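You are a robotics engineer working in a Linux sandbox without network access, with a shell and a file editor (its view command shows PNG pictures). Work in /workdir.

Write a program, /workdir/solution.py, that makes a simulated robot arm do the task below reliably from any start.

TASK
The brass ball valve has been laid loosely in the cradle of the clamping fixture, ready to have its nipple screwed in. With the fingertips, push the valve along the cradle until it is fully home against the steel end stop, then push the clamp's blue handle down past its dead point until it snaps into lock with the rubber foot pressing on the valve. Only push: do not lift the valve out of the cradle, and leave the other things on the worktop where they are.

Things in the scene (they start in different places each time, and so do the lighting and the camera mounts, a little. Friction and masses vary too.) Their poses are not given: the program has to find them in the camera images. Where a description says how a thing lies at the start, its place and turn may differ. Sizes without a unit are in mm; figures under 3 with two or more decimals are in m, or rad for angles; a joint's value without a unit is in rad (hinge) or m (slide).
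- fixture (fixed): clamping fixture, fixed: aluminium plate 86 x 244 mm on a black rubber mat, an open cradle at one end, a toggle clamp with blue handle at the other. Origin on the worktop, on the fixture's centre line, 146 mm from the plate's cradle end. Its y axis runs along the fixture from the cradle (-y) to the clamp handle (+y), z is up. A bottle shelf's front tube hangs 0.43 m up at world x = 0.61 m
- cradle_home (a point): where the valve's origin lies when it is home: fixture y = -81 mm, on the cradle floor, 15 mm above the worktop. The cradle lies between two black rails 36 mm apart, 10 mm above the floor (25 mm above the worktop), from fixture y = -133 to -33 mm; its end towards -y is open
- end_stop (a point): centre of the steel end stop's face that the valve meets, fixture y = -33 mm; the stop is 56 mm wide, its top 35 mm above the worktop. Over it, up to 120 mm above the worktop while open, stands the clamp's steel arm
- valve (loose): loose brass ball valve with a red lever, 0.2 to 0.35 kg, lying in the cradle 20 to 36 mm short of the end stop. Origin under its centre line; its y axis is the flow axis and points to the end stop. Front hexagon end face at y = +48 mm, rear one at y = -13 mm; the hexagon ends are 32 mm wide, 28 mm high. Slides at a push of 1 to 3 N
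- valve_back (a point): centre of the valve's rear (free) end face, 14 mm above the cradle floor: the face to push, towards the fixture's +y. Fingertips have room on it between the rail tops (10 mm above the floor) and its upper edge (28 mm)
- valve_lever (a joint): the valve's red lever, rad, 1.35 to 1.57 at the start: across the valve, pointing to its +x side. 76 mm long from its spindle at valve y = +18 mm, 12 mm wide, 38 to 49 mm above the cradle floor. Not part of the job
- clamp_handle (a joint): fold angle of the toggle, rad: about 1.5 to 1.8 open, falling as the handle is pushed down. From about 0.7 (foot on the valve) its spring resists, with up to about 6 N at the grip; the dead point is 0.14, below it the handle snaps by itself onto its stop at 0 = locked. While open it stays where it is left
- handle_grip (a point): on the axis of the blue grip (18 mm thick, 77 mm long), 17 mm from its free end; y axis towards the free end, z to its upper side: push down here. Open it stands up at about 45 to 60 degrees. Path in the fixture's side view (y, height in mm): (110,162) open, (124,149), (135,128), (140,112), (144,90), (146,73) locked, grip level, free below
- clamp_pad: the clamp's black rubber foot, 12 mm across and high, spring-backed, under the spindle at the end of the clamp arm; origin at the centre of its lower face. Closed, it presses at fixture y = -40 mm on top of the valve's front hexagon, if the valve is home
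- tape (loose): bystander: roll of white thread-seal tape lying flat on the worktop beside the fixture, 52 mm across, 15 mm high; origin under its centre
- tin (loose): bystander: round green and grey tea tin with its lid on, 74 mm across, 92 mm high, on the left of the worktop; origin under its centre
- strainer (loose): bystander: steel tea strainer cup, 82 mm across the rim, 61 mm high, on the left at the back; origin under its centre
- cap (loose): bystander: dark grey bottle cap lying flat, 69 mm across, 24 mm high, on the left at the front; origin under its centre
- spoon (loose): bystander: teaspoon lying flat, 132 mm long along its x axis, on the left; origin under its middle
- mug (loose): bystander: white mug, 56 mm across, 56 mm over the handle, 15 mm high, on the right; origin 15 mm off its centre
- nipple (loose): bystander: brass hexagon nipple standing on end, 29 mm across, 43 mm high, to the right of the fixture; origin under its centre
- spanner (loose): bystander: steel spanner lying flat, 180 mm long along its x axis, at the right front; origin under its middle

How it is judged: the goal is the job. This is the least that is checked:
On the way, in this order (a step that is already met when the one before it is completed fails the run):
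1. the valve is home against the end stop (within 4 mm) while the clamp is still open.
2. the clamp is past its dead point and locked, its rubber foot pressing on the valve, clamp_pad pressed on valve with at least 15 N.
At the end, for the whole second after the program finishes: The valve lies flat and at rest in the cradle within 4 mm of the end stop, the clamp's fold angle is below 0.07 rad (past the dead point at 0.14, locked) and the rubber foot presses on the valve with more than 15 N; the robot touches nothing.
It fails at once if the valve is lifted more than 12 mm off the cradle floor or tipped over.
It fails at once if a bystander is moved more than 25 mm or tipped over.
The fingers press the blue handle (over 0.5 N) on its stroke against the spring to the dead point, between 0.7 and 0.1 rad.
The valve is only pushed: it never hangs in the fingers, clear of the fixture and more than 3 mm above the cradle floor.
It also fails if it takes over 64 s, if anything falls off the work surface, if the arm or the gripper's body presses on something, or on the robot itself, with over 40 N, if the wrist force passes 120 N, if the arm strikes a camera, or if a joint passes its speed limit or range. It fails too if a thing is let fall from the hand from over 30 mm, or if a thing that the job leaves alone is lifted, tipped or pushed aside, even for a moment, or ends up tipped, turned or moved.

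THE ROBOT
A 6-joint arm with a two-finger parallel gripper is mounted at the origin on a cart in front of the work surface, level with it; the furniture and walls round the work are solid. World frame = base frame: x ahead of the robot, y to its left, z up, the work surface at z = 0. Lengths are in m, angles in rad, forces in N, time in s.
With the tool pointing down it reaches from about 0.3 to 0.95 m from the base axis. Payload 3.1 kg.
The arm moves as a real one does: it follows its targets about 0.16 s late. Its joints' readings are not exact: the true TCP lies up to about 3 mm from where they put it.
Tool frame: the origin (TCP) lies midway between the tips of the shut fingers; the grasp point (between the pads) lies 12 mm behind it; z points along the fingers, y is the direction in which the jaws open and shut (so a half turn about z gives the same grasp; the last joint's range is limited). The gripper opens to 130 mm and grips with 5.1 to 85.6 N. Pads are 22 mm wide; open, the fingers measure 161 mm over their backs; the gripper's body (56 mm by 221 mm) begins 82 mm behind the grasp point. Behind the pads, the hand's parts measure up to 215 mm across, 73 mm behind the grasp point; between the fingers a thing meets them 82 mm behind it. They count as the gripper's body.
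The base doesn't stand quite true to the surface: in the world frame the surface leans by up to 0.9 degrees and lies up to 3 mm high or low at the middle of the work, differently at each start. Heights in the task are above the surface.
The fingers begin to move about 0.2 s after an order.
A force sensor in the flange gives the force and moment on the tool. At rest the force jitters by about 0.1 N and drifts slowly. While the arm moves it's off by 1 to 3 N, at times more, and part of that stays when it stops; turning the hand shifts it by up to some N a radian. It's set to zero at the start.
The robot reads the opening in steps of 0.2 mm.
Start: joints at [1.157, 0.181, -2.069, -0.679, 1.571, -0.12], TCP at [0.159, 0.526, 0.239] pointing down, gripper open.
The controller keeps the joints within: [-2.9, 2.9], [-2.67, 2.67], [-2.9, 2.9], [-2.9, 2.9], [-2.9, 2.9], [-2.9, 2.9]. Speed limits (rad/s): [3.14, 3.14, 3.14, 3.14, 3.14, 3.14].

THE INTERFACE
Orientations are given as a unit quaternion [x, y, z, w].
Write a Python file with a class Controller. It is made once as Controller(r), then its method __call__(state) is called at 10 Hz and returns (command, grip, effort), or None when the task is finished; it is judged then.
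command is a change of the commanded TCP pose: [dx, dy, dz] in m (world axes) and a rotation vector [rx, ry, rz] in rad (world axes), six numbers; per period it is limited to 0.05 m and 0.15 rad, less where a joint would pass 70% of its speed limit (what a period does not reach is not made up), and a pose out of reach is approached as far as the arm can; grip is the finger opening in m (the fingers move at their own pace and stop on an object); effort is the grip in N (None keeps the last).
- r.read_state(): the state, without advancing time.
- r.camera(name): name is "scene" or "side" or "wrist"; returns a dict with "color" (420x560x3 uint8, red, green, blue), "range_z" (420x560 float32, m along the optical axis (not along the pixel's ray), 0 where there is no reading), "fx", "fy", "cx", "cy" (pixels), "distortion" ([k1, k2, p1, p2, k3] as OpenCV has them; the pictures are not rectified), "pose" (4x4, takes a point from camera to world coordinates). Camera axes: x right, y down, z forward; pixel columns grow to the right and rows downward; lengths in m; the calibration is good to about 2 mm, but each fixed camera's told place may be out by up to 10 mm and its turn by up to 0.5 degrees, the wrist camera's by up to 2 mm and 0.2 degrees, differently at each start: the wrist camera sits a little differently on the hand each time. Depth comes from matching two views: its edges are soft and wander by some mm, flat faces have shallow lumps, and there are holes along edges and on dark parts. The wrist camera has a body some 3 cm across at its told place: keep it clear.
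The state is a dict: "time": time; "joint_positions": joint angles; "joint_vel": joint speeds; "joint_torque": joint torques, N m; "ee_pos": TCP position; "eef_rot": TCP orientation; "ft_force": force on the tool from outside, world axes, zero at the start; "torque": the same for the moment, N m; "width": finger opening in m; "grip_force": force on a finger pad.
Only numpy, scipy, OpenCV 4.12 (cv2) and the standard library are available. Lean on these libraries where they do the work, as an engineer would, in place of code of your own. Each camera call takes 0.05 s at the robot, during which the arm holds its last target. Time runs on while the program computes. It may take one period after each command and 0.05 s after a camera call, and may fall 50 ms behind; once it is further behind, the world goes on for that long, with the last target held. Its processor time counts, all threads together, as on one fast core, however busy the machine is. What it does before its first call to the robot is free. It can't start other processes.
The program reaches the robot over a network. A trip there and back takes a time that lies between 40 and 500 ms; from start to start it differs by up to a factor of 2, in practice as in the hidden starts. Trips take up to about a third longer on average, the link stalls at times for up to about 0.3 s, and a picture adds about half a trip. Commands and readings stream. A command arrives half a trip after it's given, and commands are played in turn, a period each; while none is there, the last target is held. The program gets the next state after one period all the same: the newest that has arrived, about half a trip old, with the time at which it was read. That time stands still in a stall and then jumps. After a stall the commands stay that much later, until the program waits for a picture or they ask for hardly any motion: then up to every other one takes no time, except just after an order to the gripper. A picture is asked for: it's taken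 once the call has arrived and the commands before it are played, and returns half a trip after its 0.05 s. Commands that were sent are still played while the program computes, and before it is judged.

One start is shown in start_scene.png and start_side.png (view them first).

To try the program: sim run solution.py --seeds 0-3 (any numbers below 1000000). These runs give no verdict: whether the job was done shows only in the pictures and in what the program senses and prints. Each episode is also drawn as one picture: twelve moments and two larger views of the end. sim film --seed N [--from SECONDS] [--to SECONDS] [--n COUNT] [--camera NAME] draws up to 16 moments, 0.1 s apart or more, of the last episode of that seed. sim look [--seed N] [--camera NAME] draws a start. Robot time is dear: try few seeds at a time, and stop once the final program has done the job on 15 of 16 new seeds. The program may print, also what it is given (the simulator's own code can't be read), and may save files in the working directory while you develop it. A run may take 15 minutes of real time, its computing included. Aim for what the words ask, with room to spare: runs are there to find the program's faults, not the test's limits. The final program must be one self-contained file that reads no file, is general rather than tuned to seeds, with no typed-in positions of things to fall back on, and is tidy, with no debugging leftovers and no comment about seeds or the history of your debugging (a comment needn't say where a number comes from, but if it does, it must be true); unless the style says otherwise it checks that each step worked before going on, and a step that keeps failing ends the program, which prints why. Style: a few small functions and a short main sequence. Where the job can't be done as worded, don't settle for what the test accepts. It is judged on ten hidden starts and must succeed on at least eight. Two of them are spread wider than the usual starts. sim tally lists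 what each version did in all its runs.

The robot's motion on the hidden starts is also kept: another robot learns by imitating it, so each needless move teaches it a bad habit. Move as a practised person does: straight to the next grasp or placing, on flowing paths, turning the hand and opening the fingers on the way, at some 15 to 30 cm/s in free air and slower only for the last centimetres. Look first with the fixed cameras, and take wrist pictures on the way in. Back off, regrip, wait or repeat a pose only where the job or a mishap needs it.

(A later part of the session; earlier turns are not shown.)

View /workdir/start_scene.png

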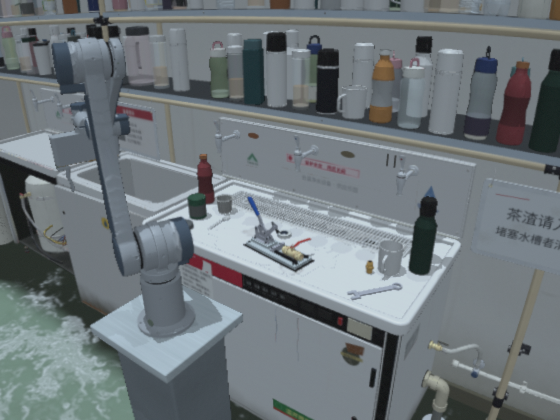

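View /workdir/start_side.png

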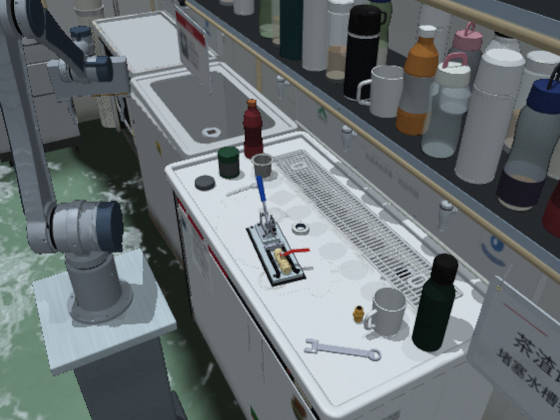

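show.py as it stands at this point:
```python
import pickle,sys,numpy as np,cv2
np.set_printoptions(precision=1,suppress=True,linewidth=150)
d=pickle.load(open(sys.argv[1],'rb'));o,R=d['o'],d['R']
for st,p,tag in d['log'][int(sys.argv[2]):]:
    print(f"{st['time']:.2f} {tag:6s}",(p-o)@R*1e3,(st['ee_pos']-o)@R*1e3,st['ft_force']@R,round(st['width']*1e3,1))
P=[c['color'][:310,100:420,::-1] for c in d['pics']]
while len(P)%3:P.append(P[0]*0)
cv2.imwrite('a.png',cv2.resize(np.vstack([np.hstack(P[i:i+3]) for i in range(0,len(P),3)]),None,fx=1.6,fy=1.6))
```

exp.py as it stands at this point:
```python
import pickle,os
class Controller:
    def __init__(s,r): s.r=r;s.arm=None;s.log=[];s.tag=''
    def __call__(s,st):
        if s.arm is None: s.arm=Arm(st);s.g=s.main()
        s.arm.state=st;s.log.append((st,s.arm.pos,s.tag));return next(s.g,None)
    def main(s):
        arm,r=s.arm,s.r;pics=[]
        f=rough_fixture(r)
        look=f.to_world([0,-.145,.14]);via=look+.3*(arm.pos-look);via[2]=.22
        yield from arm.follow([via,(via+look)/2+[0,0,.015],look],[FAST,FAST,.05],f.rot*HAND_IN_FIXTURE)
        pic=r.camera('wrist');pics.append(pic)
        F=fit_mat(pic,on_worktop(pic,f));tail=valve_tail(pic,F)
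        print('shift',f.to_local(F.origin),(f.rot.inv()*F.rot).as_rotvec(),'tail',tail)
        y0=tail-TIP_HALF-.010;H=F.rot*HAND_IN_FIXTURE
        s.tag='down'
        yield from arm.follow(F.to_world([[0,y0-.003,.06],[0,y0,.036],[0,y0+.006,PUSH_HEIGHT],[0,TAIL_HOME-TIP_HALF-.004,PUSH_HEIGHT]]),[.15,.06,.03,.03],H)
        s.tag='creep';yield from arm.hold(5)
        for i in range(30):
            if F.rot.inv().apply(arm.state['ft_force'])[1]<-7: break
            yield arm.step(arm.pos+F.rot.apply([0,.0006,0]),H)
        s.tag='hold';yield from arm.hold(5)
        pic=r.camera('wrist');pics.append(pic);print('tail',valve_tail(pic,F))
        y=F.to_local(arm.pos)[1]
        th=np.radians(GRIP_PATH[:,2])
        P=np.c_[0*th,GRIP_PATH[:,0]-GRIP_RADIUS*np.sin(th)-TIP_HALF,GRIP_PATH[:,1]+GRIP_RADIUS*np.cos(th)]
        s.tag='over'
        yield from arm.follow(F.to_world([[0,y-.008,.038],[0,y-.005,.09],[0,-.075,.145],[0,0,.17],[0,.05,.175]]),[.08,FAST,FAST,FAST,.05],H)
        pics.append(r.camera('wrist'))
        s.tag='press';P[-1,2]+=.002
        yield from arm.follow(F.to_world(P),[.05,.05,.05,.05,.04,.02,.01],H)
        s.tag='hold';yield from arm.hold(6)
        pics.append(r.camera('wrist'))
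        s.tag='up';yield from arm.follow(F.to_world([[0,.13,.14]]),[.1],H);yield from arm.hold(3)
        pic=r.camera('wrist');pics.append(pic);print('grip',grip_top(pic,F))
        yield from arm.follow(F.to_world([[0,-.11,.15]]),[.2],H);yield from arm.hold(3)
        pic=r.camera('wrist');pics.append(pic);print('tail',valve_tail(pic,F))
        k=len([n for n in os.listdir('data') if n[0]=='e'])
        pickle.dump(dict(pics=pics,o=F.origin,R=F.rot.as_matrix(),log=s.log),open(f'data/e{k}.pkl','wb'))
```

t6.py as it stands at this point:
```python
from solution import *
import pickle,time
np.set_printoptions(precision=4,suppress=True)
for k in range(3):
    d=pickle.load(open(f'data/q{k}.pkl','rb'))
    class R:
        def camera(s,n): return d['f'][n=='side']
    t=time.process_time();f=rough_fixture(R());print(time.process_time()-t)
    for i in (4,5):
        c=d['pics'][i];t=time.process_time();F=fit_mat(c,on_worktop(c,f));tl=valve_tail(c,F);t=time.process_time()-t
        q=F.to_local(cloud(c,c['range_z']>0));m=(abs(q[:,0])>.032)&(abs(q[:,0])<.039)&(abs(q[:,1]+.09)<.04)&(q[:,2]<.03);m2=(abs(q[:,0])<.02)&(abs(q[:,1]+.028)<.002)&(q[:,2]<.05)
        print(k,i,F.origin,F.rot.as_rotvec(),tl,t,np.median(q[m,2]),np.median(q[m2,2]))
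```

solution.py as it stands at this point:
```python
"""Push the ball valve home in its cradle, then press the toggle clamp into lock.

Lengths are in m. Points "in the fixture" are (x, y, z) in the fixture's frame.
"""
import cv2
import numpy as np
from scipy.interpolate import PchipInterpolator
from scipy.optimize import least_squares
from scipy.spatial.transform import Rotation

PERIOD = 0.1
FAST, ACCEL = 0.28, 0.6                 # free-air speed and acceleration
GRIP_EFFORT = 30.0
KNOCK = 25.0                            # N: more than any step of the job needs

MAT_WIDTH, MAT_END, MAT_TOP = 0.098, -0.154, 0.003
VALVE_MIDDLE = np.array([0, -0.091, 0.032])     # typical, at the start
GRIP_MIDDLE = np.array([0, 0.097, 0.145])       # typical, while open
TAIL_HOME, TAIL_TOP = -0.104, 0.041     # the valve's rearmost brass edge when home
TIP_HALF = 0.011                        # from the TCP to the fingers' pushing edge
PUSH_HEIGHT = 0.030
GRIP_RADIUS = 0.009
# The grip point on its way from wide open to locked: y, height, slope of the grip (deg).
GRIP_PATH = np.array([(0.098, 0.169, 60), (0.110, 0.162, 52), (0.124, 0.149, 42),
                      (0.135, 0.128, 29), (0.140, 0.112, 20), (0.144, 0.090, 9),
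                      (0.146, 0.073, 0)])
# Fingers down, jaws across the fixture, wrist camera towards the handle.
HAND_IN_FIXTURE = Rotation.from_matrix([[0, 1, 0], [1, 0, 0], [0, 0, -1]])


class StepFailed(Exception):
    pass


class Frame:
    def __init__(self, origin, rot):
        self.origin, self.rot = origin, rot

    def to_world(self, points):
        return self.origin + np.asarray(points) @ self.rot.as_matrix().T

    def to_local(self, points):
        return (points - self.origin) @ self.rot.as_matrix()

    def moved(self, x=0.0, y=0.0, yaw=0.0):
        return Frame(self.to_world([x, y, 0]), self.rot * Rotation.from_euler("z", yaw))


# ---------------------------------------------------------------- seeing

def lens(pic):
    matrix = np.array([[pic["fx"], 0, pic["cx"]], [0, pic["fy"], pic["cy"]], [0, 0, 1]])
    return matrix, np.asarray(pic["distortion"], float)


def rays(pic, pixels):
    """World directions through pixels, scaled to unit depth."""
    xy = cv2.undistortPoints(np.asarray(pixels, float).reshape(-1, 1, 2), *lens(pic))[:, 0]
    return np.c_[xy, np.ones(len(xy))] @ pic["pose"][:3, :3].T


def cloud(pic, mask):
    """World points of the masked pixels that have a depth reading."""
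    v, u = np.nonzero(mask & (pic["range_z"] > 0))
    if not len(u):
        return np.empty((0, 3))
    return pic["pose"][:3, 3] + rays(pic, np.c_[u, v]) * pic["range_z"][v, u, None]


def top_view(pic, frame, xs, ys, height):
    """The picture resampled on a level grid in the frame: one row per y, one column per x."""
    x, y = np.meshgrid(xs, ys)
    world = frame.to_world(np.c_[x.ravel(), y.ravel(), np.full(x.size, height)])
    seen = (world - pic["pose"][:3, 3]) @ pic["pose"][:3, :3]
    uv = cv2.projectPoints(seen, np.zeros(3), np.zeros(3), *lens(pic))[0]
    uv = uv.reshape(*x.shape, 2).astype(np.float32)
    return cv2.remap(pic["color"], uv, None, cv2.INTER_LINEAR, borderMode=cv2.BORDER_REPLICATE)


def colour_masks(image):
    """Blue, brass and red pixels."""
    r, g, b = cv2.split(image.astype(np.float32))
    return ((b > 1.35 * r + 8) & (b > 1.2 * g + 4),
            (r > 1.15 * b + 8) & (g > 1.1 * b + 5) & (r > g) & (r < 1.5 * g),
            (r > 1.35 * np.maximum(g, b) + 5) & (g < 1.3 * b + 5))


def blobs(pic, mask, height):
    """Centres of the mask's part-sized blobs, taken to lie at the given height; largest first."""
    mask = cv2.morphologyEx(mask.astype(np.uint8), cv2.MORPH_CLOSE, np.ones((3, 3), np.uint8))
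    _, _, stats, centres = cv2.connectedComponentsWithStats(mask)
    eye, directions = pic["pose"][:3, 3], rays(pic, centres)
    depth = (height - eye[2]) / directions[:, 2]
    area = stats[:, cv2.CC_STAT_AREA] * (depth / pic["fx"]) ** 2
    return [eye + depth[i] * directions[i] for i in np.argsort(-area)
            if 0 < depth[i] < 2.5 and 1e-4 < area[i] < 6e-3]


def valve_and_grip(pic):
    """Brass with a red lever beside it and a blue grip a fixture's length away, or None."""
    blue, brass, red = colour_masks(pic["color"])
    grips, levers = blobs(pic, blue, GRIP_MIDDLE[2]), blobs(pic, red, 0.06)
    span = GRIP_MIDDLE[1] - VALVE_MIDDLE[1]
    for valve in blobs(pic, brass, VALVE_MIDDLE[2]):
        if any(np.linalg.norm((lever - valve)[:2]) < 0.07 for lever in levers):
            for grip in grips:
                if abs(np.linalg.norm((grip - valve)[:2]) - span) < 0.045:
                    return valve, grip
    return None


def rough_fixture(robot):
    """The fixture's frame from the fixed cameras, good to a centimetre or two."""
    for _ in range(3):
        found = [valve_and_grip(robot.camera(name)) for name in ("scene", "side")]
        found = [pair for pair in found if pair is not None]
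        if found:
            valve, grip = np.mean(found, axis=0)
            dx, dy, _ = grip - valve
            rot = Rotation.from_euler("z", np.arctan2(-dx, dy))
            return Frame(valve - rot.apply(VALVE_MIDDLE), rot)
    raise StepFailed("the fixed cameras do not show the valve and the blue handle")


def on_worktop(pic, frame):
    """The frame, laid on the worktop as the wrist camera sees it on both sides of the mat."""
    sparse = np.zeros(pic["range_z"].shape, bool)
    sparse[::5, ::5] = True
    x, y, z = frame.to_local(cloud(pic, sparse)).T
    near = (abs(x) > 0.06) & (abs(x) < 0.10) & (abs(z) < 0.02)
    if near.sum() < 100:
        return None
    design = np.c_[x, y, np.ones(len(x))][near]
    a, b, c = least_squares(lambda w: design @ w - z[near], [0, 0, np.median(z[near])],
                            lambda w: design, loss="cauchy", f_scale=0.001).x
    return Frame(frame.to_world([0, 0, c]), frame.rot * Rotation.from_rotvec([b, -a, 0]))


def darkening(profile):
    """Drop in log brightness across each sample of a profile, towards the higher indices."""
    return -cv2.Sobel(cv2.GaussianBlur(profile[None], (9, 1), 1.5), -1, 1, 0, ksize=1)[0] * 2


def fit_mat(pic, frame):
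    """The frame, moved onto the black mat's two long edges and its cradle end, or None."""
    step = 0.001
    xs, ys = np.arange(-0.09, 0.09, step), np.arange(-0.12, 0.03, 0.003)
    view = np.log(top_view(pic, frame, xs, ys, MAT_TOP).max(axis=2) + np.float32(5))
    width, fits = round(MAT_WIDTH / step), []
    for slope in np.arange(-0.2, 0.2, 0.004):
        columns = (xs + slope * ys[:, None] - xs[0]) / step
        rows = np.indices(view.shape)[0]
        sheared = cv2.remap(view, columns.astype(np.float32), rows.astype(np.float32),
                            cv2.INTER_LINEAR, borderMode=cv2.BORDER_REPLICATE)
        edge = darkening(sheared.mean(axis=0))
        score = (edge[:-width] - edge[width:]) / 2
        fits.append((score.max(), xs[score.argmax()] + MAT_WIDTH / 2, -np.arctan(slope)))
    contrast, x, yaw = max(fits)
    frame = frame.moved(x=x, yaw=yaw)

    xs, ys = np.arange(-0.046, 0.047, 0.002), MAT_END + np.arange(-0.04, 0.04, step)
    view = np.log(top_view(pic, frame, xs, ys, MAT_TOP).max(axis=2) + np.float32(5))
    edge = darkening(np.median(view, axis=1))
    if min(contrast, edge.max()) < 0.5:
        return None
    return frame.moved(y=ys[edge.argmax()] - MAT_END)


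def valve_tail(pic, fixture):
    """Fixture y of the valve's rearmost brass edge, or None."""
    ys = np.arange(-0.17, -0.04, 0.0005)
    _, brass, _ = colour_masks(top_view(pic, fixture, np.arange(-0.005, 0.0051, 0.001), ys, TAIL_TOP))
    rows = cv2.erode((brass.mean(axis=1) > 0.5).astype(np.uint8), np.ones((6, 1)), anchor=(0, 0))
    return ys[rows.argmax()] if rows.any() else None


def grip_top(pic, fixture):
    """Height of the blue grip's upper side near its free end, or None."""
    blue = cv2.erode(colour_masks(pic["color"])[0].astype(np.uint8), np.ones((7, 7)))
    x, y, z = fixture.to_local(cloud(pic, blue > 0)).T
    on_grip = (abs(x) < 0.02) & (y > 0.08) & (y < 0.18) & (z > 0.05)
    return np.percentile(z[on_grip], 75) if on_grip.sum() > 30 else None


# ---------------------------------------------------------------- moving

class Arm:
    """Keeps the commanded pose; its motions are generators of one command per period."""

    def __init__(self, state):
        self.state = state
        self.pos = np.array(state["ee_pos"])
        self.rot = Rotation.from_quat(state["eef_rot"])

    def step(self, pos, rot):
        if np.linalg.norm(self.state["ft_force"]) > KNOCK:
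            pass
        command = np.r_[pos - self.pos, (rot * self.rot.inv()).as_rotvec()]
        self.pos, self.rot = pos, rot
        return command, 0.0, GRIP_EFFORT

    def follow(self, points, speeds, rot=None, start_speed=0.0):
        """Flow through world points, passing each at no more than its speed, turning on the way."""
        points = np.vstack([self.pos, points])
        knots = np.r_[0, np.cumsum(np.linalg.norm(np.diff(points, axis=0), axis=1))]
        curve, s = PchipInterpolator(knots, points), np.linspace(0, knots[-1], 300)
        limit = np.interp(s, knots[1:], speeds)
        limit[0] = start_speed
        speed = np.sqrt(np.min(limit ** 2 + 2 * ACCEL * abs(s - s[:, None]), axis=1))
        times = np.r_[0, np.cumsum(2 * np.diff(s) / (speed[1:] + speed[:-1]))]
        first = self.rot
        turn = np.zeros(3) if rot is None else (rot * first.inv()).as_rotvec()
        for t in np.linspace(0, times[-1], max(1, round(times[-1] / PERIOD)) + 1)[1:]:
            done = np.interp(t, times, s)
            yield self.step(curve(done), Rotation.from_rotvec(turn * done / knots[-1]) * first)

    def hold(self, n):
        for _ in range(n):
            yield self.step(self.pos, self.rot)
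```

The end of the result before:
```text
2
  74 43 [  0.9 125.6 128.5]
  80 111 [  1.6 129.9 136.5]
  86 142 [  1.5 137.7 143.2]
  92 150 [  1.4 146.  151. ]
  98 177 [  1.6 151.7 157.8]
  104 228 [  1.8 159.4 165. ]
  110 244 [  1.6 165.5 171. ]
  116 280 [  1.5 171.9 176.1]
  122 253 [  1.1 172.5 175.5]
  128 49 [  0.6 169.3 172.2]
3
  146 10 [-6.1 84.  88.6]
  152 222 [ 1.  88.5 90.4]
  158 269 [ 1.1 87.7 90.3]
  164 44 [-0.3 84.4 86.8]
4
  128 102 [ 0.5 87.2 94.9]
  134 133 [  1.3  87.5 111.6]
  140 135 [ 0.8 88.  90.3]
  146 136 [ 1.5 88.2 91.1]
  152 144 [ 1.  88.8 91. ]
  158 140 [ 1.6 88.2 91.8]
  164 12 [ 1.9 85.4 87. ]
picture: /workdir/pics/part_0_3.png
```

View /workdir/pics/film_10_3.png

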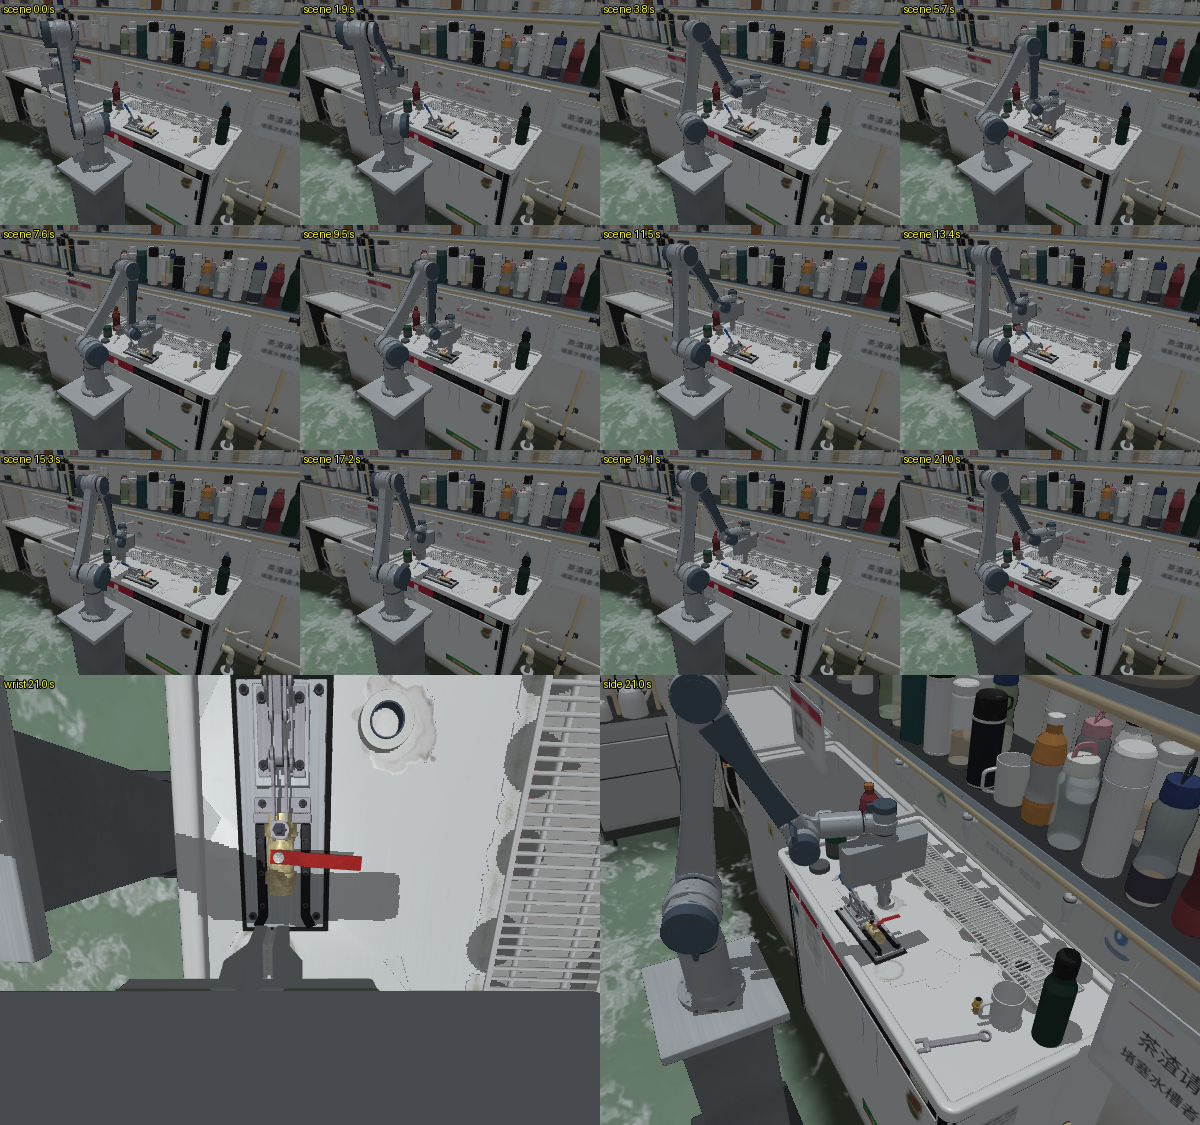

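```bash
cd /workdir; cat > solution.py <<'E'
"""Push the ball valve home in its cradle, then press the toggle clamp into lock.

Lengths are in m and forces in N. Positions named below are in the fixture's frame.
"""
import cv2
import numpy as np
from scipy.interpolate import PchipInterpolator
from scipy.optimize import least_squares
from scipy.spatial.transform import Rotation

PERIOD = 0.1
FAST, CREEP, ACCEL = 0.27, 0.007, 0.6
GRIP_EFFORT = 30.0
STOP_FORCE = 5.5        # a firm stop, when felt within STOP_WINDOW of where it should be
STOP_WINDOW = 0.006
OVERTRAVEL = 0.009      # how far past a stop's expected place it is felt for
KNOCK_FORCE = 35.0

MAT_WIDTH, MAT_END, MAT_TOP = 0.098, -0.154, 0.003
VALVE_MIDDLE = np.array([0, -0.091, 0.032])     # typical, at the start
GRIP_MIDDLE = np.array([0, 0.097, 0.145])       # typical, while open
LOOK_FROM = np.array([0, -0.152, 0.14])         # TCP: over the cradle's open end
VALVE_BACK_HOME, VALVE_TOP, PUSH_HEIGHT = -0.094, 0.041, 0.030
TIP_HALF = 0.011        # from the TCP to the fingertips' leading edge
GRIP_SEAT = 0.007       # from the grip's axis to the TCP, the grip nested between the tips
GRIP_TOP_LOCKED = 0.0855                        # the highest a locked grip's top may read
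# The grip point from wide open to locked: y, height, the grip's slope (deg), speed (m/s).
GRIP_PATH = np.array([(0.098, 0.169, 60, 0.08), (0.110, 0.162, 52, 0.08),
                      (0.124, 0.149, 42, 0.10), (0.135, 0.128, 29, 0.10),
                      (0.140, 0.112, 20, 0.07), (0.144, 0.090, 9, 0.045),
                      (0.146, 0.073, 0, 0.010)])
WRIST_MAX_X, WRIST_RISE = 0.545, 0.24   # keeps the wrist, this far above the TCP, off the shelf
# Fingers down, jaws across the fixture, wrist camera towards the handle.
HAND_IN_FIXTURE = Rotation.from_matrix([[0, 1, 0], [1, 0, 0], [0, 0, -1]])


class StepFailed(Exception):
    pass


class Frame:
    def __init__(self, origin, rot):
        self.origin, self.rot = origin, rot

    def to_world(self, points):
        return self.origin + np.asarray(points) @ self.rot.as_matrix().T

    def to_local(self, points):
        return (points - self.origin) @ self.rot.as_matrix()

    def moved(self, x=0.0, y=0.0, yaw=0.0):
        return Frame(self.to_world([x, y, 0]), self.rot * Rotation.from_euler("z", yaw))


# ---------------------------------------------------------------- seeing

def picture(robot, name):
    """A camera's picture, its colours balanced so that the bright surfaces are white."""
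    pic = dict(robot.camera(name))
    colour = pic["color"].astype(np.float32)
    sample = colour[::8, ::8].reshape(-1, 3)
    light = sample.sum(axis=1)
    white = np.median(sample[light >= np.percentile(light, 75)], axis=0)
    pic["color"] = colour * (200 / np.maximum(white, 1))
    return pic


def lens(pic):
    matrix = np.array([[pic["fx"], 0, pic["cx"]], [0, pic["fy"], pic["cy"]], [0, 0, 1]])
    return matrix, np.asarray(pic["distortion"], float)


def rays(pic, pixels):
    """World directions through pixels, scaled to unit depth."""
    xy = cv2.undistortPoints(np.asarray(pixels, float).reshape(-1, 1, 2), *lens(pic))[:, 0]
    return np.c_[xy, np.ones(len(xy))] @ pic["pose"][:3, :3].T


def cloud(pic, mask):
    """World points of the masked pixels that have a depth reading."""
    v, u = np.nonzero(mask & (pic["range_z"] > 0))
    if not len(u):
        return np.empty((0, 3))
    return pic["pose"][:3, 3] + rays(pic, np.c_[u, v]) * pic["range_z"][v, u, None]


def top_view(pic, frame, xs, ys, height):
    """The picture resampled on a level grid in the frame: one row per y, one column per x."""
    x, y = np.meshgrid(xs, ys)
    world = frame.to_world(np.c_[x.ravel(), y.ravel(), np.full(x.size, height)])
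    seen = (world - pic["pose"][:3, 3]) @ pic["pose"][:3, :3]
    uv = cv2.projectPoints(seen, np.zeros(3), np.zeros(3), *lens(pic))[0]
    uv = uv.reshape(*x.shape, 2).astype(np.float32)
    return cv2.remap(pic["color"], uv, None, cv2.INTER_LINEAR, borderMode=cv2.BORDER_REPLICATE)


def colour_masks(image):
    """The blue, the brass and the red pixels."""
    r, g, b = cv2.split(image)
    masks = ((b > 1.3 * r + 8) & (b > 1.15 * g + 4),
             (r > 1.15 * b + 8) & (g > 1.1 * b + 5) & (r > g) & (r < 1.5 * g),
             (r > 1.3 * np.maximum(g, b) + 5) & (g < 1.3 * b + 5))
    return [mask.astype(np.uint8) for mask in masks]


def blobs(pic, mask, height):
    """Centres of the mask's part-sized blobs, taken to lie at the given height; largest first."""
    mask = cv2.morphologyEx(mask, cv2.MORPH_CLOSE, np.ones((3, 3)))
    _, _, stats, centres = cv2.connectedComponentsWithStats(mask)
    eye, directions = pic["pose"][:3, 3], rays(pic, centres)
    depth = (height - eye[2]) / directions[:, 2]
    area = stats[:, cv2.CC_STAT_AREA] * (depth / pic["fx"]) ** 2
    return [eye + depth[i] * directions[i] for i in np.argsort(-area)
            if 0 < depth[i] < 2.0 and 1e-4 < area[i] < 6e-3]


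def valve_and_grip(pic):
    """Brass with a red lever beside it and a blue grip at the right distance, or None."""
    blue, brass, red = colour_masks(pic["color"])
    grips, levers = blobs(pic, blue, GRIP_MIDDLE[2]), blobs(pic, red, 0.06)
    span = GRIP_MIDDLE[1] - VALVE_MIDDLE[1]
    for valve in blobs(pic, brass, VALVE_MIDDLE[2]):
        if any(np.linalg.norm((lever - valve)[:2]) < 0.07 for lever in levers):
            for grip in grips:
                if abs(np.linalg.norm((grip - valve)[:2]) - span) < 0.045:
                    return valve, grip
    return None


def rough_fixture(robot):
    """The fixture's frame from the fixed cameras, good to a centimetre or two."""
    for _ in range(3):
        found = [valve_and_grip(picture(robot, name)) for name in ("scene", "side")]
        found = [pair for pair in found if pair is not None]
        if found:
            valve, grip = np.mean(found, axis=0)
            dx, dy, _ = grip - valve
            rot = Rotation.from_euler("z", np.arctan2(-dx, dy))
            return Frame(valve - rot.apply(VALVE_MIDDLE), rot)
    raise StepFailed("the fixed cameras do not show the valve and the blue handle")


def lay_on_worktop(pic, frame):
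    """The frame, raised and tilted onto the worktop on both sides of the mat, or None."""
    sparse = np.zeros(pic["range_z"].shape, bool)
    sparse[::5, ::5] = True
    x, y, z = frame.to_local(cloud(pic, sparse)).T
    near = (abs(x) > 0.06) & (abs(x) < 0.10) & (abs(z) < 0.02)
    if near.sum() < 100:
        return None
    design = np.c_[x, y, np.ones(len(x))][near]
    a, b, c = least_squares(lambda w: design @ w - z[near], [0, 0, np.median(z[near])],
                            loss="cauchy", f_scale=0.001).x
    return Frame(frame.to_world([0, 0, c]), frame.rot * Rotation.from_rotvec([b, -a, 0]))


def darkening(profile):
    """How much a profile falls across each sample, over four samples either way."""
    padded = np.pad(profile, 4, mode="edge")
    return np.convolve(padded, np.r_[-np.ones(4), 0, np.ones(4)] / 4, mode="valid")


def fit_mat(pic, frame):
    """The frame, moved onto the black mat's two long edges and its cradle end, or None."""
    def log_light(frame, xs, ys):
        return np.log(top_view(pic, frame, xs, ys, MAT_TOP).max(axis=2) + 5)

    step = 0.0005
    xs, ys = np.arange(-0.09, 0.09, step), np.arange(-0.135, 0.02, 0.004)
    view, width, fits = log_light(frame, xs, ys), round(MAT_WIDTH / step), []
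    for slope in np.arange(-0.2, 0.2, 0.003):
        shear = np.array([[1, slope * (ys[1] - ys[0]) / step, slope * ys[0] / step], [0, 1, 0]])
        upright = cv2.warpAffine(view, shear, view.shape[::-1], borderMode=cv2.BORDER_REPLICATE,
                                 flags=cv2.INTER_LINEAR | cv2.WARP_INVERSE_MAP)
        edge = darkening(upright.mean(axis=0))
        score = (edge[:-width] - edge[width:]) / 2
        fits.append((score.max(), xs[score.argmax()] + MAT_WIDTH / 2, -np.arctan(slope)))
    contrast, x, yaw = max(fits)
    frame = frame.moved(x=x, yaw=yaw)

    xs, ys = np.arange(-0.046, 0.047, 0.002), MAT_END + np.arange(-0.035, 0.035, step)
    edge = darkening(np.median(log_light(frame, xs, ys), axis=1))
    if min(contrast, edge.max()) < 0.4:
        return None
    return frame.moved(y=ys[edge.argmax()] - MAT_END)


def valve_tail(pic, fixture):
    """Fixture y of the valve's rearmost brass, or None."""
    xs, ys = np.arange(-0.005, 0.0051, 0.001), np.arange(MAT_END, VALVE_BACK_HOME, 0.0005)
    brass = colour_masks(top_view(pic, fixture, xs, ys, VALVE_TOP))[1].mean(axis=1) > 0.5
    solid = np.convolve(brass, np.ones(6), mode="valid") == 6
    return ys[solid.argmax()] if solid.any() else None


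def exact_fixture(robot, rough):
    """The fixture's frame and the valve's tail from the wrist camera."""
    for _ in range(3):
        pic = picture(robot, "wrist")
        level = lay_on_worktop(pic, rough)
        fixture = level and fit_mat(pic, level)
        tail = fixture and valve_tail(pic, fixture)
        if tail is not None:
            return fixture, tail
    raise StepFailed("the wrist camera does not show the mat with the valve in its cradle")


def grip_top(robot, fixture):
    """Height of the blue grip's upper side near its free end, from the wrist camera."""
    for _ in range(3):
        pic = picture(robot, "wrist")
        blue = cv2.erode(colour_masks(pic["color"])[0], np.ones((7, 7)))
        x, y, z = fixture.to_local(cloud(pic, blue > 0)).T
        on_grip = (abs(x) < 0.02) & (abs(y - 0.147) < 0.012) & (z > 0.05)
        if on_grip.sum() > 30:
            return np.median(z[on_grip])
    raise StepFailed("the wrist camera does not show the grip where it should lie when pressed")


# ---------------------------------------------------------------- moving

class Arm:
    """Keeps the commanded pose. Its motions are generators of one command per period."""

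    def __init__(self, state):
        self.state = state
        self.rezero()

    def rezero(self):
        """At rest and touching nothing: take the pose as commanded and the force as nil."""
        self.pos = np.array(self.state["ee_pos"])
        self.rot = Rotation.from_quat(self.state["eef_rot"])
        self.force_zero = np.array(self.state["ft_force"])

    def force(self):
        return self.state["ft_force"] - self.force_zero

    def step(self, pos, rot):
        if np.linalg.norm(self.force()) > KNOCK_FORCE:
            raise StepFailed(f"the hand ran into something at {np.round(self.state['ee_pos'], 3)}")
        command = np.r_[pos - self.pos, (rot * self.rot.inv()).as_rotvec()]
        self.pos, self.rot = pos, rot
        return command, 0.0, GRIP_EFFORT

    def wait(self, until, periods=15):
        for _ in range(periods):
            if until():
                return True
            yield self.step(self.pos, self.rot)
        return False

    def at_rest(self):
        return np.abs(self.state["joint_vel"]).max() < 0.02

    def follow(self, points, speeds, rot, turn_by=-1, until=lambda: False):
        """Flow through world points, each at no more than its speed, and stop at the last.

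        The hand has turned to rot on reaching points[turn_by]."""
        points = np.vstack([self.pos, points])
        knots = np.r_[0, np.cumsum(np.linalg.norm(np.diff(points, axis=0), axis=1))]
        curve, s = PchipInterpolator(knots, points), np.linspace(0, knots[-1], 400)
        limit = np.interp(s, knots[1:], speeds)
        limit[[0, -1]] = 0
        speed = np.sqrt(np.min(limit ** 2 + 2 * ACCEL * abs(s - s[:, None]), axis=1))
        times = np.r_[0, np.cumsum(2 * np.diff(s) / (speed[1:] + speed[:-1]))]
        first, turn = self.rot, (rot * self.rot.inv()).as_rotvec()
        for t in np.linspace(0, times[-1], int(times[-1] / PERIOD) + 2)[1:]:
            if until():
                return
            done = np.interp(t, times, s)
            share = min(1.0, done / knots[1:][turn_by])
            yield self.step(curve(done), Rotation.from_rotvec(turn * share) * first)

    def press(self, points, speeds, direction, rot, turn_by):
        """Follow the points to a firm stop expected at the last one; tell whether it was felt."""
        stop = points[-1]

        def felt():
            short = (stop - self.state["ee_pos"]) @ direction
            return short < STOP_WINDOW and -self.force() @ direction > STOP_FORCE

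        beyond = stop + np.outer([0.002, OVERTRAVEL], direction)
        yield from self.follow(np.vstack([points, beyond]), np.r_[speeds, CREEP, CREEP],
                               rot, turn_by, felt)
        return (yield from self.wait(felt))


# ---------------------------------------------------------------- the job

def go_to_cradle(arm, rough):
    """Pass high over the open handle, then sink to where the wrist camera sees the cradle."""
    look = rough.to_world(LOOK_FROM)
    via = np.r_[0.7 * look[:2] + 0.3 * arm.pos[:2], 0.22]
    yield from arm.follow([via, look], [FAST, FAST], rough.rot * HAND_IN_FIXTURE)


def push_valve(arm, fixture, tail):
    """Come down behind the valve and slide it along until the end stop is felt."""
    behind, home = tail - TIP_HALF - 0.008, VALVE_BACK_HOME - TIP_HALF
    path = [(0, behind - 0.002, 0.065), (0, behind, PUSH_HEIGHT + 0.007),
            (0, behind + 0.007, PUSH_HEIGHT), (0, home - 0.010, PUSH_HEIGHT), (0, home, PUSH_HEIGHT)]
    speeds = [0.18, 0.06, 0.05, 0.045, 0.010]
    if not (yield from arm.press(fixture.to_world(path), speeds, fixture.rot.apply([0, 1, 0]),
                                 fixture.rot * HAND_IN_FIXTURE, turn_by=0)):
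        raise StepFailed("the valve was not felt against the end stop")


def lock_clamp(arm, fixture):
    """Swing over the clamp's arm, press the handle onto its stop, lift off and look at it."""
    y, z, slope, speeds = GRIP_PATH.T
    slope = np.radians(slope)
    stroke = np.c_[0 * y, y - GRIP_SEAT * np.sin(slope) - TIP_HALF, z + GRIP_SEAT * np.cos(slope)]
    lean = np.clip((fixture.to_world(stroke[3])[0] - WRIST_MAX_X) / WRIST_RISE, 0, 0.2)
    hand = fixture.rot * Rotation.from_euler("y", -lean) * HAND_IN_FIXTURE
    clear = VALVE_BACK_HOME - TIP_HALF - 0.012
    over = [(0, clear + 0.004, PUSH_HEIGHT + 0.004), (0, clear, 0.055), (0, clear + 0.008, 0.105),
            (0, -0.070, 0.150), (0, 0.0, 0.172), (0, 0.055, 0.175)]
    path, speeds = np.vstack([over, stroke]), np.r_[0.06, 0.18, [FAST] * 3, 0.18, speeds]
    turn_by, lifted = 4, stroke[-1] + [0, -0.005, 0.052]
    for _ in range(3):
        felt = yield from arm.press(fixture.to_world(path), speeds, fixture.rot.apply([0, 0, -1]),
                                    hand, turn_by)
        yield from arm.follow(fixture.to_world([lifted]), [0.15], hand)
        top = yield from look_at_grip(arm, fixture)
        if felt and top < GRIP_TOP_LOCKED:
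            return
        path, speeds, turn_by = path[-2:], speeds[-2:], 0
    raise StepFailed(f"the clamp does not lock: the grip's top stays {top * 1000:.0f} mm high")
E
python - <<'E'
s=open('solution.py').read()
s=s.replace("def lock_clamp(arm, fixture)","def lock_clamp(robot, arm, fixture)").replace("top = yield from look_at_grip(arm, fixture)","top = grip_top(robot, fixture)")
s+='''

def job(robot, arm):
    rough = rough_fixture(robot)
    yield from go_to_cradle(arm, rough)
    fixture, tail = exact_fixture(robot, rough)
    arm.state = robot.read_state()
    if (yield from arm.wait(arm.at_rest)):
        arm.rezero()
    yield from push_valve(arm, fixture, tail)
    yield from lock_clamp(robot, arm, fixture)
    print("Done: the valve is home and the clamp is locked.")


class Controller:
    def __init__(self, r):
        self.robot, self.arm, self.steps = r, None, None

    def __call__(self, state):
        if self.arm is None:
            self.arm = Arm(state)
            self.steps = job(self.robot, self.arm)
        self.arm.state = state
        try:
            return next(self.steps, None)
        except StepFailed as reason:
            print(f"Stopped: {reason}.")
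            return None
'''
open('solution.py','w').write(s)
E
cat > wrap.py <<'E'

import pickle,os
_P=[];_I={}
_pic=picture
def picture(r,n):
    p=_pic(r,n);_P.append(p);return p
_ef=exact_fixture
def exact_fixture(r,f):
    F,t=_ef(r,f);_I['F']=F
    print('fix',F.origin.round(3),'yaw',round(np.degrees(F.rot.as_rotvec()[2]),1),'shift',(f.to_local(F.origin)*1e3).round(1),np.degrees((f.rot.inv()*F.rot).as_rotvec()).round(1),'tail',round(t*1e3,1));return F,t
_gt=grip_top
def grip_top(r,F):
    t=_gt(r,F);c=_P[-1];q=F.to_local(cloud(c,cv2.erode(colour_masks(c['color'])[0],np.ones((5,5)))>0));print('top',round(t*1e3,1),'gripx',round(np.median(q[:,0])*1e3,1));return t
_job=job
def job(r,arm):
    yield from _job(r,arm)
    print('t',arm.state['time'])
    if EXTRA:
        F=_I['F'];yield from arm.follow(F.to_world([[0,0,.15],[0,-.125,.14]]),[.25,.25],F.rot*HAND_IN_FIXTURE);yield from arm.wait(lambda:False,3)
        p=picture(r,'wrist');print('final tail',valve_tail(p,F))
_C=Controller
class Controller(_C):
    log=[]
    def __call__(s,st):
        s.log.append((st,s.arm.pos if s.arm else st['ee_pos'],''));o=_C.__call__(s,st)
        if o is None:
            F=_I.get('F',Frame(np.zeros(3),Rotation.identity()));R=F.rot.as_matrix()
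            p=np.array([F.to_local(a['ee_pos']) for a,_,_ in s.log])*1e3;f=np.array([(a['ft_force']-s.arm.force_zero)@R for a,_,_ in s.log])
            v=p[:,2]<40;h=(p[:,1]>100)&(abs(p[:,0])<20)&(p[:,2]<170)
            if v.any() and h.any():
                sp=h&(p[:,2]>88);print('valve y',p[v,1].max().round(1),'z',p[v,2].min().round(1),'F',f[v,1].min().round(1),'| handle z',p[h,2].min().round(1),'F',f[h,2].max().round(1),'spring',f[sp,2].max().round(1),'Fx',abs(f[h,0]).max().round(1))
            k=len([n for n in os.listdir('data') if n[0]=='e']);print('e',k)
            for c in _P:c['color']=np.clip(c['color'],0,255).astype(np.uint8)
            pickle.dump(dict(pics=_P,o=F.origin,R=R,log=s.log),open(f'data/e{k}.pkl','wb'))
        return o
E
sed -i 's/^from solution import \*/from solution import */; s/c=d\[.pics.\]\[i\];t=/c=picture(type("R",(),{"camera":lambda s,n:d["pics"][i]})(),"");t=/; s/on_worktop/lay_on_worktop/' t6.py; python t6.py
(cat solution.py; echo EXTRA=1; cat wrap.py) > x.py; sim run x.py --seeds 3-4; python show.py data/e1.pkl 28 | head -100
```

```text
0.020416067999999954
0 4 [0.4808 0.033  0.0024] [-0.0015  0.0052  0.2033] -0.13199999999999998 0.023207957999999973 0.014639292493844797 0.03465782245948475
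0 5 [0.4809 0.033  0.0021] [-0.0016  0.0051  0.1973] -0.13199999999999998 0.09270854099999992 0.014655561061765908 0.034589097586287594
0.03137122300000006
1 4 [0.5022 0.0573 0.0026] [ 0.0123 -0.0122 -0.1792] -0.12749999999999997 0.08160121399999998 0.01464586948936053 0.03464289735563776
1 5 [0.5016 0.0569 0.0024] [ 0.0124 -0.0121 -0.1822] -0.12749999999999997 0.09246196300000009 0.014642769496385648 0.034540330561676845
0.03210538799999996
2 4 [0.4844 0.0597 0.0066] [ 0.0087 -0.0049 -0.2109] -0.12449999999999997 0.09319777900000004 0.014666071823147877 0.0346455293366128
2 5 [0.4837 0.0588 0.0062] [ 0.0088 -0.0044 -0.2109] -0.12399999999999997 0.08062549099999972 0.014629252035943043 0.03465723415770984
seed 3: ran (15.57 s)
  peaks (forces smoothed over 0.04 s; joint_speed as a share of its limit): {'wrist_N': 16.23, 'joint_speed': 0.3}
  printed:
    fix [0.452 0.048 0.001] yaw 2.3 shift [12.  11.5  1.4] [ 0.1 -1.2  0.1] tail -132.0
    top 79.5 gripx 1.4
    Done: the valve is home and the clamp is locked.
    t 11.7667
    final tail -0.10249999999999995
    valve y -104.6 z 29.6 F -9.6 | handle z 75.7 F 15.1 spring 5.2 Fx 6.0
    e 2
seed 4: ran (15.04 s)
  peaks (forces smoothed over 0.04 s; joint_speed as a share of its limit): {'wrist_N': 20.77, 'joint_speed': 0.31}
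  printed:
    fix [0.482 0.058 0.002] yaw -10.4 shift [8.4 3.  2.1] [-0.2  0.   1. ] tail -132.5
    top 80.1 gripx 1.2
    Done: the valve is home and the clamp is locked.
    t 11.25
    final tail -0.10249999999999995
    valve y -104.1 z 29.5 F -12.3 | handle z 80.4 F 19.1 spring 5.0 Fx 8.5
    e 1
seed 3 drawn, picture: /workdir/pics/film_12_3.png
seed 4 drawn, picture: /workdir/pics/film_12_4.png
2 run
3.25        [ -24.7 -136.2  149.6] [-64.1 -76.5 188. ] [ 1.1  1.3 -0.6] 0.4
3.35        [ -17.2 -146.8  142.7] [-51.6 -96.6 175.5] [1.6 1.5 0.6] 0.4
3.45        [ -12.7 -153.1  138.7] [ -39.1 -116.3  163.8] [ 3.3 -0.3  0.1] 0.4
3.55        [ -11.2 -155.3  137.3] [ -28.4 -133.1  153.9] [ 0.8 -1.1 -0. ] 0.4
3.94        [ -11.2 -155.3  137.3] [ -10.5 -155.2  138.5] [ 0.4 -0.1 -0.3] 0.4
3.97        [ -11.2 -155.3  137.3] [ -10.4 -155.2  138.4] [ 0.4 -0.2 -0.3] 0.4
3.97        [  -9.7 -155.1  135.5] [ -10.4 -155.2  138.4] [ 0.4 -0.2 -0.3] 0.4
4.24        [  -7.8 -154.9  126.9] [  -9.7 -155.1  138. ] [ 0.4 -0.3 -0.1] 0.4
4.34        [  -5.  -154.5  112.6] [  -9.5 -155.1  137.8] [0.3 0.  0. ] 0.4
4.44        [  -2.3 -154.    95.1] [  -8.1 -155.2  136.5] [ 0.3 -0.5  0.5] 0.4
4.53        [  -0.5 -153.6   77.5] [  -5.6 -155.2  132.1] [0.9 0.1 0.7] 0.4
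4.62        [   0.1 -153.4   60.1] [  -3.6 -154.7  122.3] [ 0.7 -0.   0.5] 0.4
4.71        [   0.1 -152.7   46.7] [  -1.4 -154.2  110.3] [ 1.3 -0.3  0.2] 0.4
4.85        [   0.  -151.8   38.7] [   1.6 -153.6   86.3] [1.6 0.8 2. ] 0.4
4.95        [  -0.  -149.7   33.5] [   2.6 -153.4   69.1] [-0.6  0.4 -0.3] 0.4
5.03        [   0.  -145.2   30.1] [   2.7 -153.5   56.4] [ 0.1  0.2 -1.1] 0.4
5.14        [  -0. -141.   30.] [   2.5 -152.7   44.3] [ 0.5  1.  -0.7] 0.4
5.23        [  -0.  -136.4   30. ] [   2.5 -151.2   37.5] [ 1.4 -0.9 -1.2] 0.4
5.32        [  -0.  -131.6   30. ] [   2.1 -148.6   33.3] [ 0.8 -0.4  0.2] 0.4
5.44        [  -0.  -126.7   30. ] [   1.5 -143.3   30.4] [-0.2 -0.4 -0.3] 0.4
5.54        [  -0.  -121.9   30. ] [   1.3 -138.8   29.9] [ 0.5 -0.6 -0.9] 0.4
5.62        [  -0.  -117.2   30. ] [   1.2 -134.8   29.8] [ 0.5 -0.2 -0.1] 0.4
5.73        [   0.  -112.9   30. ] [   1.1 -129.7   29.7] [ 1.3 -1.2  1. ] 0.4
5.83        [  -0.  -109.8   30. ] [   0.9 -124.8   29.7] [ 0.6 -1.5  0.7] 0.4
5.94        [   0.  -107.5   30. ] [   0.6 -119.6   29.7] [ 0.5 -1.   0.2] 0.4
6.04        [  -0. -106.   30.] [   0.3 -115.1   29.6] [ 1.  -0.6 -0.1] 0.4
6.14        [  -0.  -104.8   30. ] [   0.2 -111.5   29.5] [ 0.7 -0.7 -0.6] 0.4
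6.25        [  -0. -104.   30.] [   0.4 -108.5   29.5] [ 0.3 -0.9  0.6] 0.4
6.33        [  -0.  -103.2   30. ] [   0.6 -106.9   29.5] [-0.1 -1.1  0.7] 0.4
6.43        [  -0.  -102.5   30. ] [   0.7 -105.5   29.5] [ 0.2 -1.4  0.3] 0.4
6.54        [  -0.  -101.8   30. ] [   0.7 -104.3   29.5] [ 0.8 -0.8  0.6] 0.4
6.63        [  -0.  -101.1   30. ] [   0.8 -104.1   29.5] [-0.1 -5.1  1.4] 0.4
6.74        [  -0.  -100.4   30. ] [   0.8 -104.1   29.5] [-0.8 -7.5  2.3] 0.4
6.84        [  -0.  -104.1   30.4] [   0.8 -104.1   29.5] [-0.8 -9.4  2.5] 0.4
6.94        [  -0.  -110.5   32.2] [   0.8 -104.1   29.5] [ -1.2 -11.3   3.5] 0.4
7.03        [   0.  -113.6   35. ] [   0.8 -104.1   29.6] [ -1.5 -12.4   3.7] 0.4
7.14        [   0.  -116.    43.8] [   0.8 -104.1   29.5] [-0.4 -5.3  4.2] 0.4
7.24        [  -0.  -116.9   60.2] [   0.5 -104.5   29.6] [ 0.8  1.7 -0.3] 0.4
7.33        [  -0.  -114.5   81.3] [   0.3 -108.3   31.9] [ 1.5  0.6 -0.3] 0.4
7.44        [  -0.  -109.1  104.8] [  -0.3 -113.8   38.5] [-0.7 -2.9 -1.8] 0.4
7.53        [  0.  -95.5 128.1] [  -0.1 -115.5   49.6] [ 0.7  0.  -0.8] 0.4
7.63        [ -0.  -74.6 147.1] [   0.2 -115.6   67. ] [-0.2 -0.9 -0.4] 0.4
7.72        [  0.  -52.  158.7] [   0.6 -112.9   86.4] [ 1.3 -1.4  0.4] 0.4
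7.84        [  0.  -25.5 167.5] [   1.2 -102.4  112.9] [ 0.7 -1.7  0.4] 0.4
7.94        [  0.    1.5 172.1] [  1.5 -86.1 133.6] [0.  1.4 0.5] 0.4
8.04        [  0.  26. 174.] [  1.4 -65.4 149.1] [ 0.5 -0.9  1. ] 0.4
8.14        [  0.   47.  174.9] [  1.3 -41.3 160.1] [ 0.5 -2.3  1.5] 0.4
8.24        [  0.   64.3 174.7] [  1.3 -15.4 167.2] [ 1.1 -0.7  1.2] 0.4
8.33        [  0.   76.3 173.3] [  0.9   8.8 171.7] [ 0.3  1.4 -0.1] 0.4
8.44        [ -0.   84.3 171.5] [  0.3  35.  174.3] [-0.9  0.1  0.1] 0.4
8.54        [  0.   91.5 167.6] [  0.1  54.2 174.9] [-1.7  0.2 -0.3] 0.4
8.64        [  0.   98.3 163.1] [ -0.1  69.1 174.2] [ 1.  -0.2 -0.6] 0.4
8.73        [  0.  105.4 157.2] [ -0.1  78.6 172.4] [0.8 0.3 0.2] 0.4
8.84        [ -0.  111.7 149.9] [ -0.3  87.2 168.6] [ 0.1  0.3 -0.2] 0.4
8.94        [  0.  117.  141.3] [  0.4  94.  164.7] [1.1 0.2 0.1] 0.4
9.04        [ -0.  121.4 132.4] [  1.2 100.1 159.6] [-0.5 -0.8  1.8] 0.4
9.13        [  0.  124.7 124.2] [  1.2 106.5 153.6] [ 0.6 -1.5  1.8] 0.4
9.23        [ -0.  127.  117.2] [  2.  113.2 146.6] [ 1.  -1.4  0.4] 0.4
9.34        [ -0.  128.7 111. ] [  2.6 119.1 137.9] [ 0.9 -0.5  1.2] 0.4
9.44        [ -0.  130.1 105.3] [  2.  123.1 129.1] [1.2 0.5 0.7] 0.4
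9.53        [  0.  131.2 100.3] [  1.5 125.7 121.8] [ 0.8 -0.4  1. ] 0.4
9.64        [ -0.  132.1  95.8] [  1.6 128.1 114.8] [ 0.9 -0.4  4.1] 0.4
9.73        [ -0. 133.  92.] [  1.6 129.8 109.5] [ 0.1 -1.   4.7] 0.4
9.85        [ -0.  133.8  88.9] [  1.4 131.5 103.1] [ 0.9 -1.2  4.3] 0.4
9.94        [ -0.  134.3  86.4] [  1.1 132.6  98.5] [ 1.9 -0.   3.4] 0.4
10.03        [ -0.  134.7  84.4] [  0.7 133.2  94.5] [ 0.8 -0.5  1.9] 0.4
10.11        [ -0.  134.9  82.7] [  0.1 133.6  90.9] [ 0.4 -0.1 -0.2] 0.4
10.24        [ -0.  135.   81.3] [  0.2 134.3  86.9] [ 0.5  0.6 -0.1] 0.4
10.34        [ -0.  135.   80.2] [  0.4 134.8  84.8] [ 0.4 -0.6 -0.2] 0.4
10.43        [  0.  135.   79.2] [  0.5 135.   83.2] [-0.1 -0.2  0.2] 0.4
10.54        [  0.  135.   78.4] [  1.  135.2  82. ] [-2.3 -1.7  6.1] 0.4
10.62        [  0.  134.8  80.6] [  1.2 135.3  81.5] [-4.2 -2.5 10.2] 0.4
10.73        [  0.  134.2  87.4] [  1.5 135.4  80.8] [-6.4 -4.3 15.3] 0.4
10.84        [  0.  133.1  98.7] [  1.7 135.4  80.4] [-8.2 -5.  18.8] 0.4
10.93        [  0.  131.9 111.7] [  1.7 135.4  80.5] [-7.8 -4.5 17.1] 0.4
11.04        [  0.  130.8 123. ] [ -0.3 134.9  83. ] [ 0.6  0.5 -0. ] 0.4
11.12        [  0.  130.2 129.7] [ -1.9 134.2  87.5] [-0.5 -0.6 -0.6] 0.4
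11.25        [  0. 130. 132.] [ -1.4 133.7 102.8] [ 0.3 -0.1 -0.6] 0.4
11.67        [ -0.  127.2 132.7] [ -0.1 130.9 130.1] [ 0.9  0.3 -0.4] 0.4
11.77        [ -0.  119.  134.7] [  0.2 130.5 130.7] [ 0.8  0.  -0.4] 0.4
11.85        [ -0.  105.3 137.8] [  0.6 129.7 131.3] [ 0.5 -0.2  0. ] 0.4
11.97        [ -0.   86.1 141.7] [  2.4 125.4 134. ] [ 0.8 -0.2  1.3] 0.4
12.05        [ -0.   62.6 145.5] [  2.1 119.4 135.1] [ 0.4 -0.1 -0.1] 0.4
12.17        [ -0.   38.7 148.3] [  1.6 104.6 138. ] [0.2 0.6 1. ] 0.4
12.25        [ -0.   14.8 149.8] [  1.6  90.3 140.7] [ 0.9  2.5 -0.9] 0.4
12.37        [  0.   -9.1 149.9] [  1.8  65.6 144.8] [ 2.  -1.2  1.1] 0.4
12.47        [  0.  -33.  149.4] [  1.9  42.4 147.6] [ 0.2 -0.3  1. ] 0.4
12.56        [  0.  -56.9 148.2] [  1.5  20.6 148.8] [ 0.4 -0.3 -0.3] 0.4
12.67        [  0.  -80.6 146.3] [  0.9  -5.4 149. ] [1.2 1.  0.3] 0.4
12.77        [   0. -100.  144.] [  0.9 -29.2 148.7] [0.5 0.7 0.2] 0.4
12.86        [   0.  -113.9  141.9] [  0.9 -51.1 147.7] [0.3 0.9 0.1] 0.4
12.97        [   0.  -122.2  140.5] [  0.9 -76.6 145.8] [0.4 0.3 1.2] 0.4
13.05        [   0. -125.  140.] [  0.9 -95.1 144.6] [ 0.1 -1.7  1.3] 0.4
13.16        [   0. -125.  140.] [   0.8 -111.5  143.3] [ 1.3 -1.4 -1.3] 0.4
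13.27        [   0. -125.  140.] [   0.8 -120.9  141.6] [ 0.1 -0.   0.8] 0.4
13.37        [   0. -125.  140.] [   0.7 -124.3  140.5] [-0.   0.3  0.1] 0.4
```

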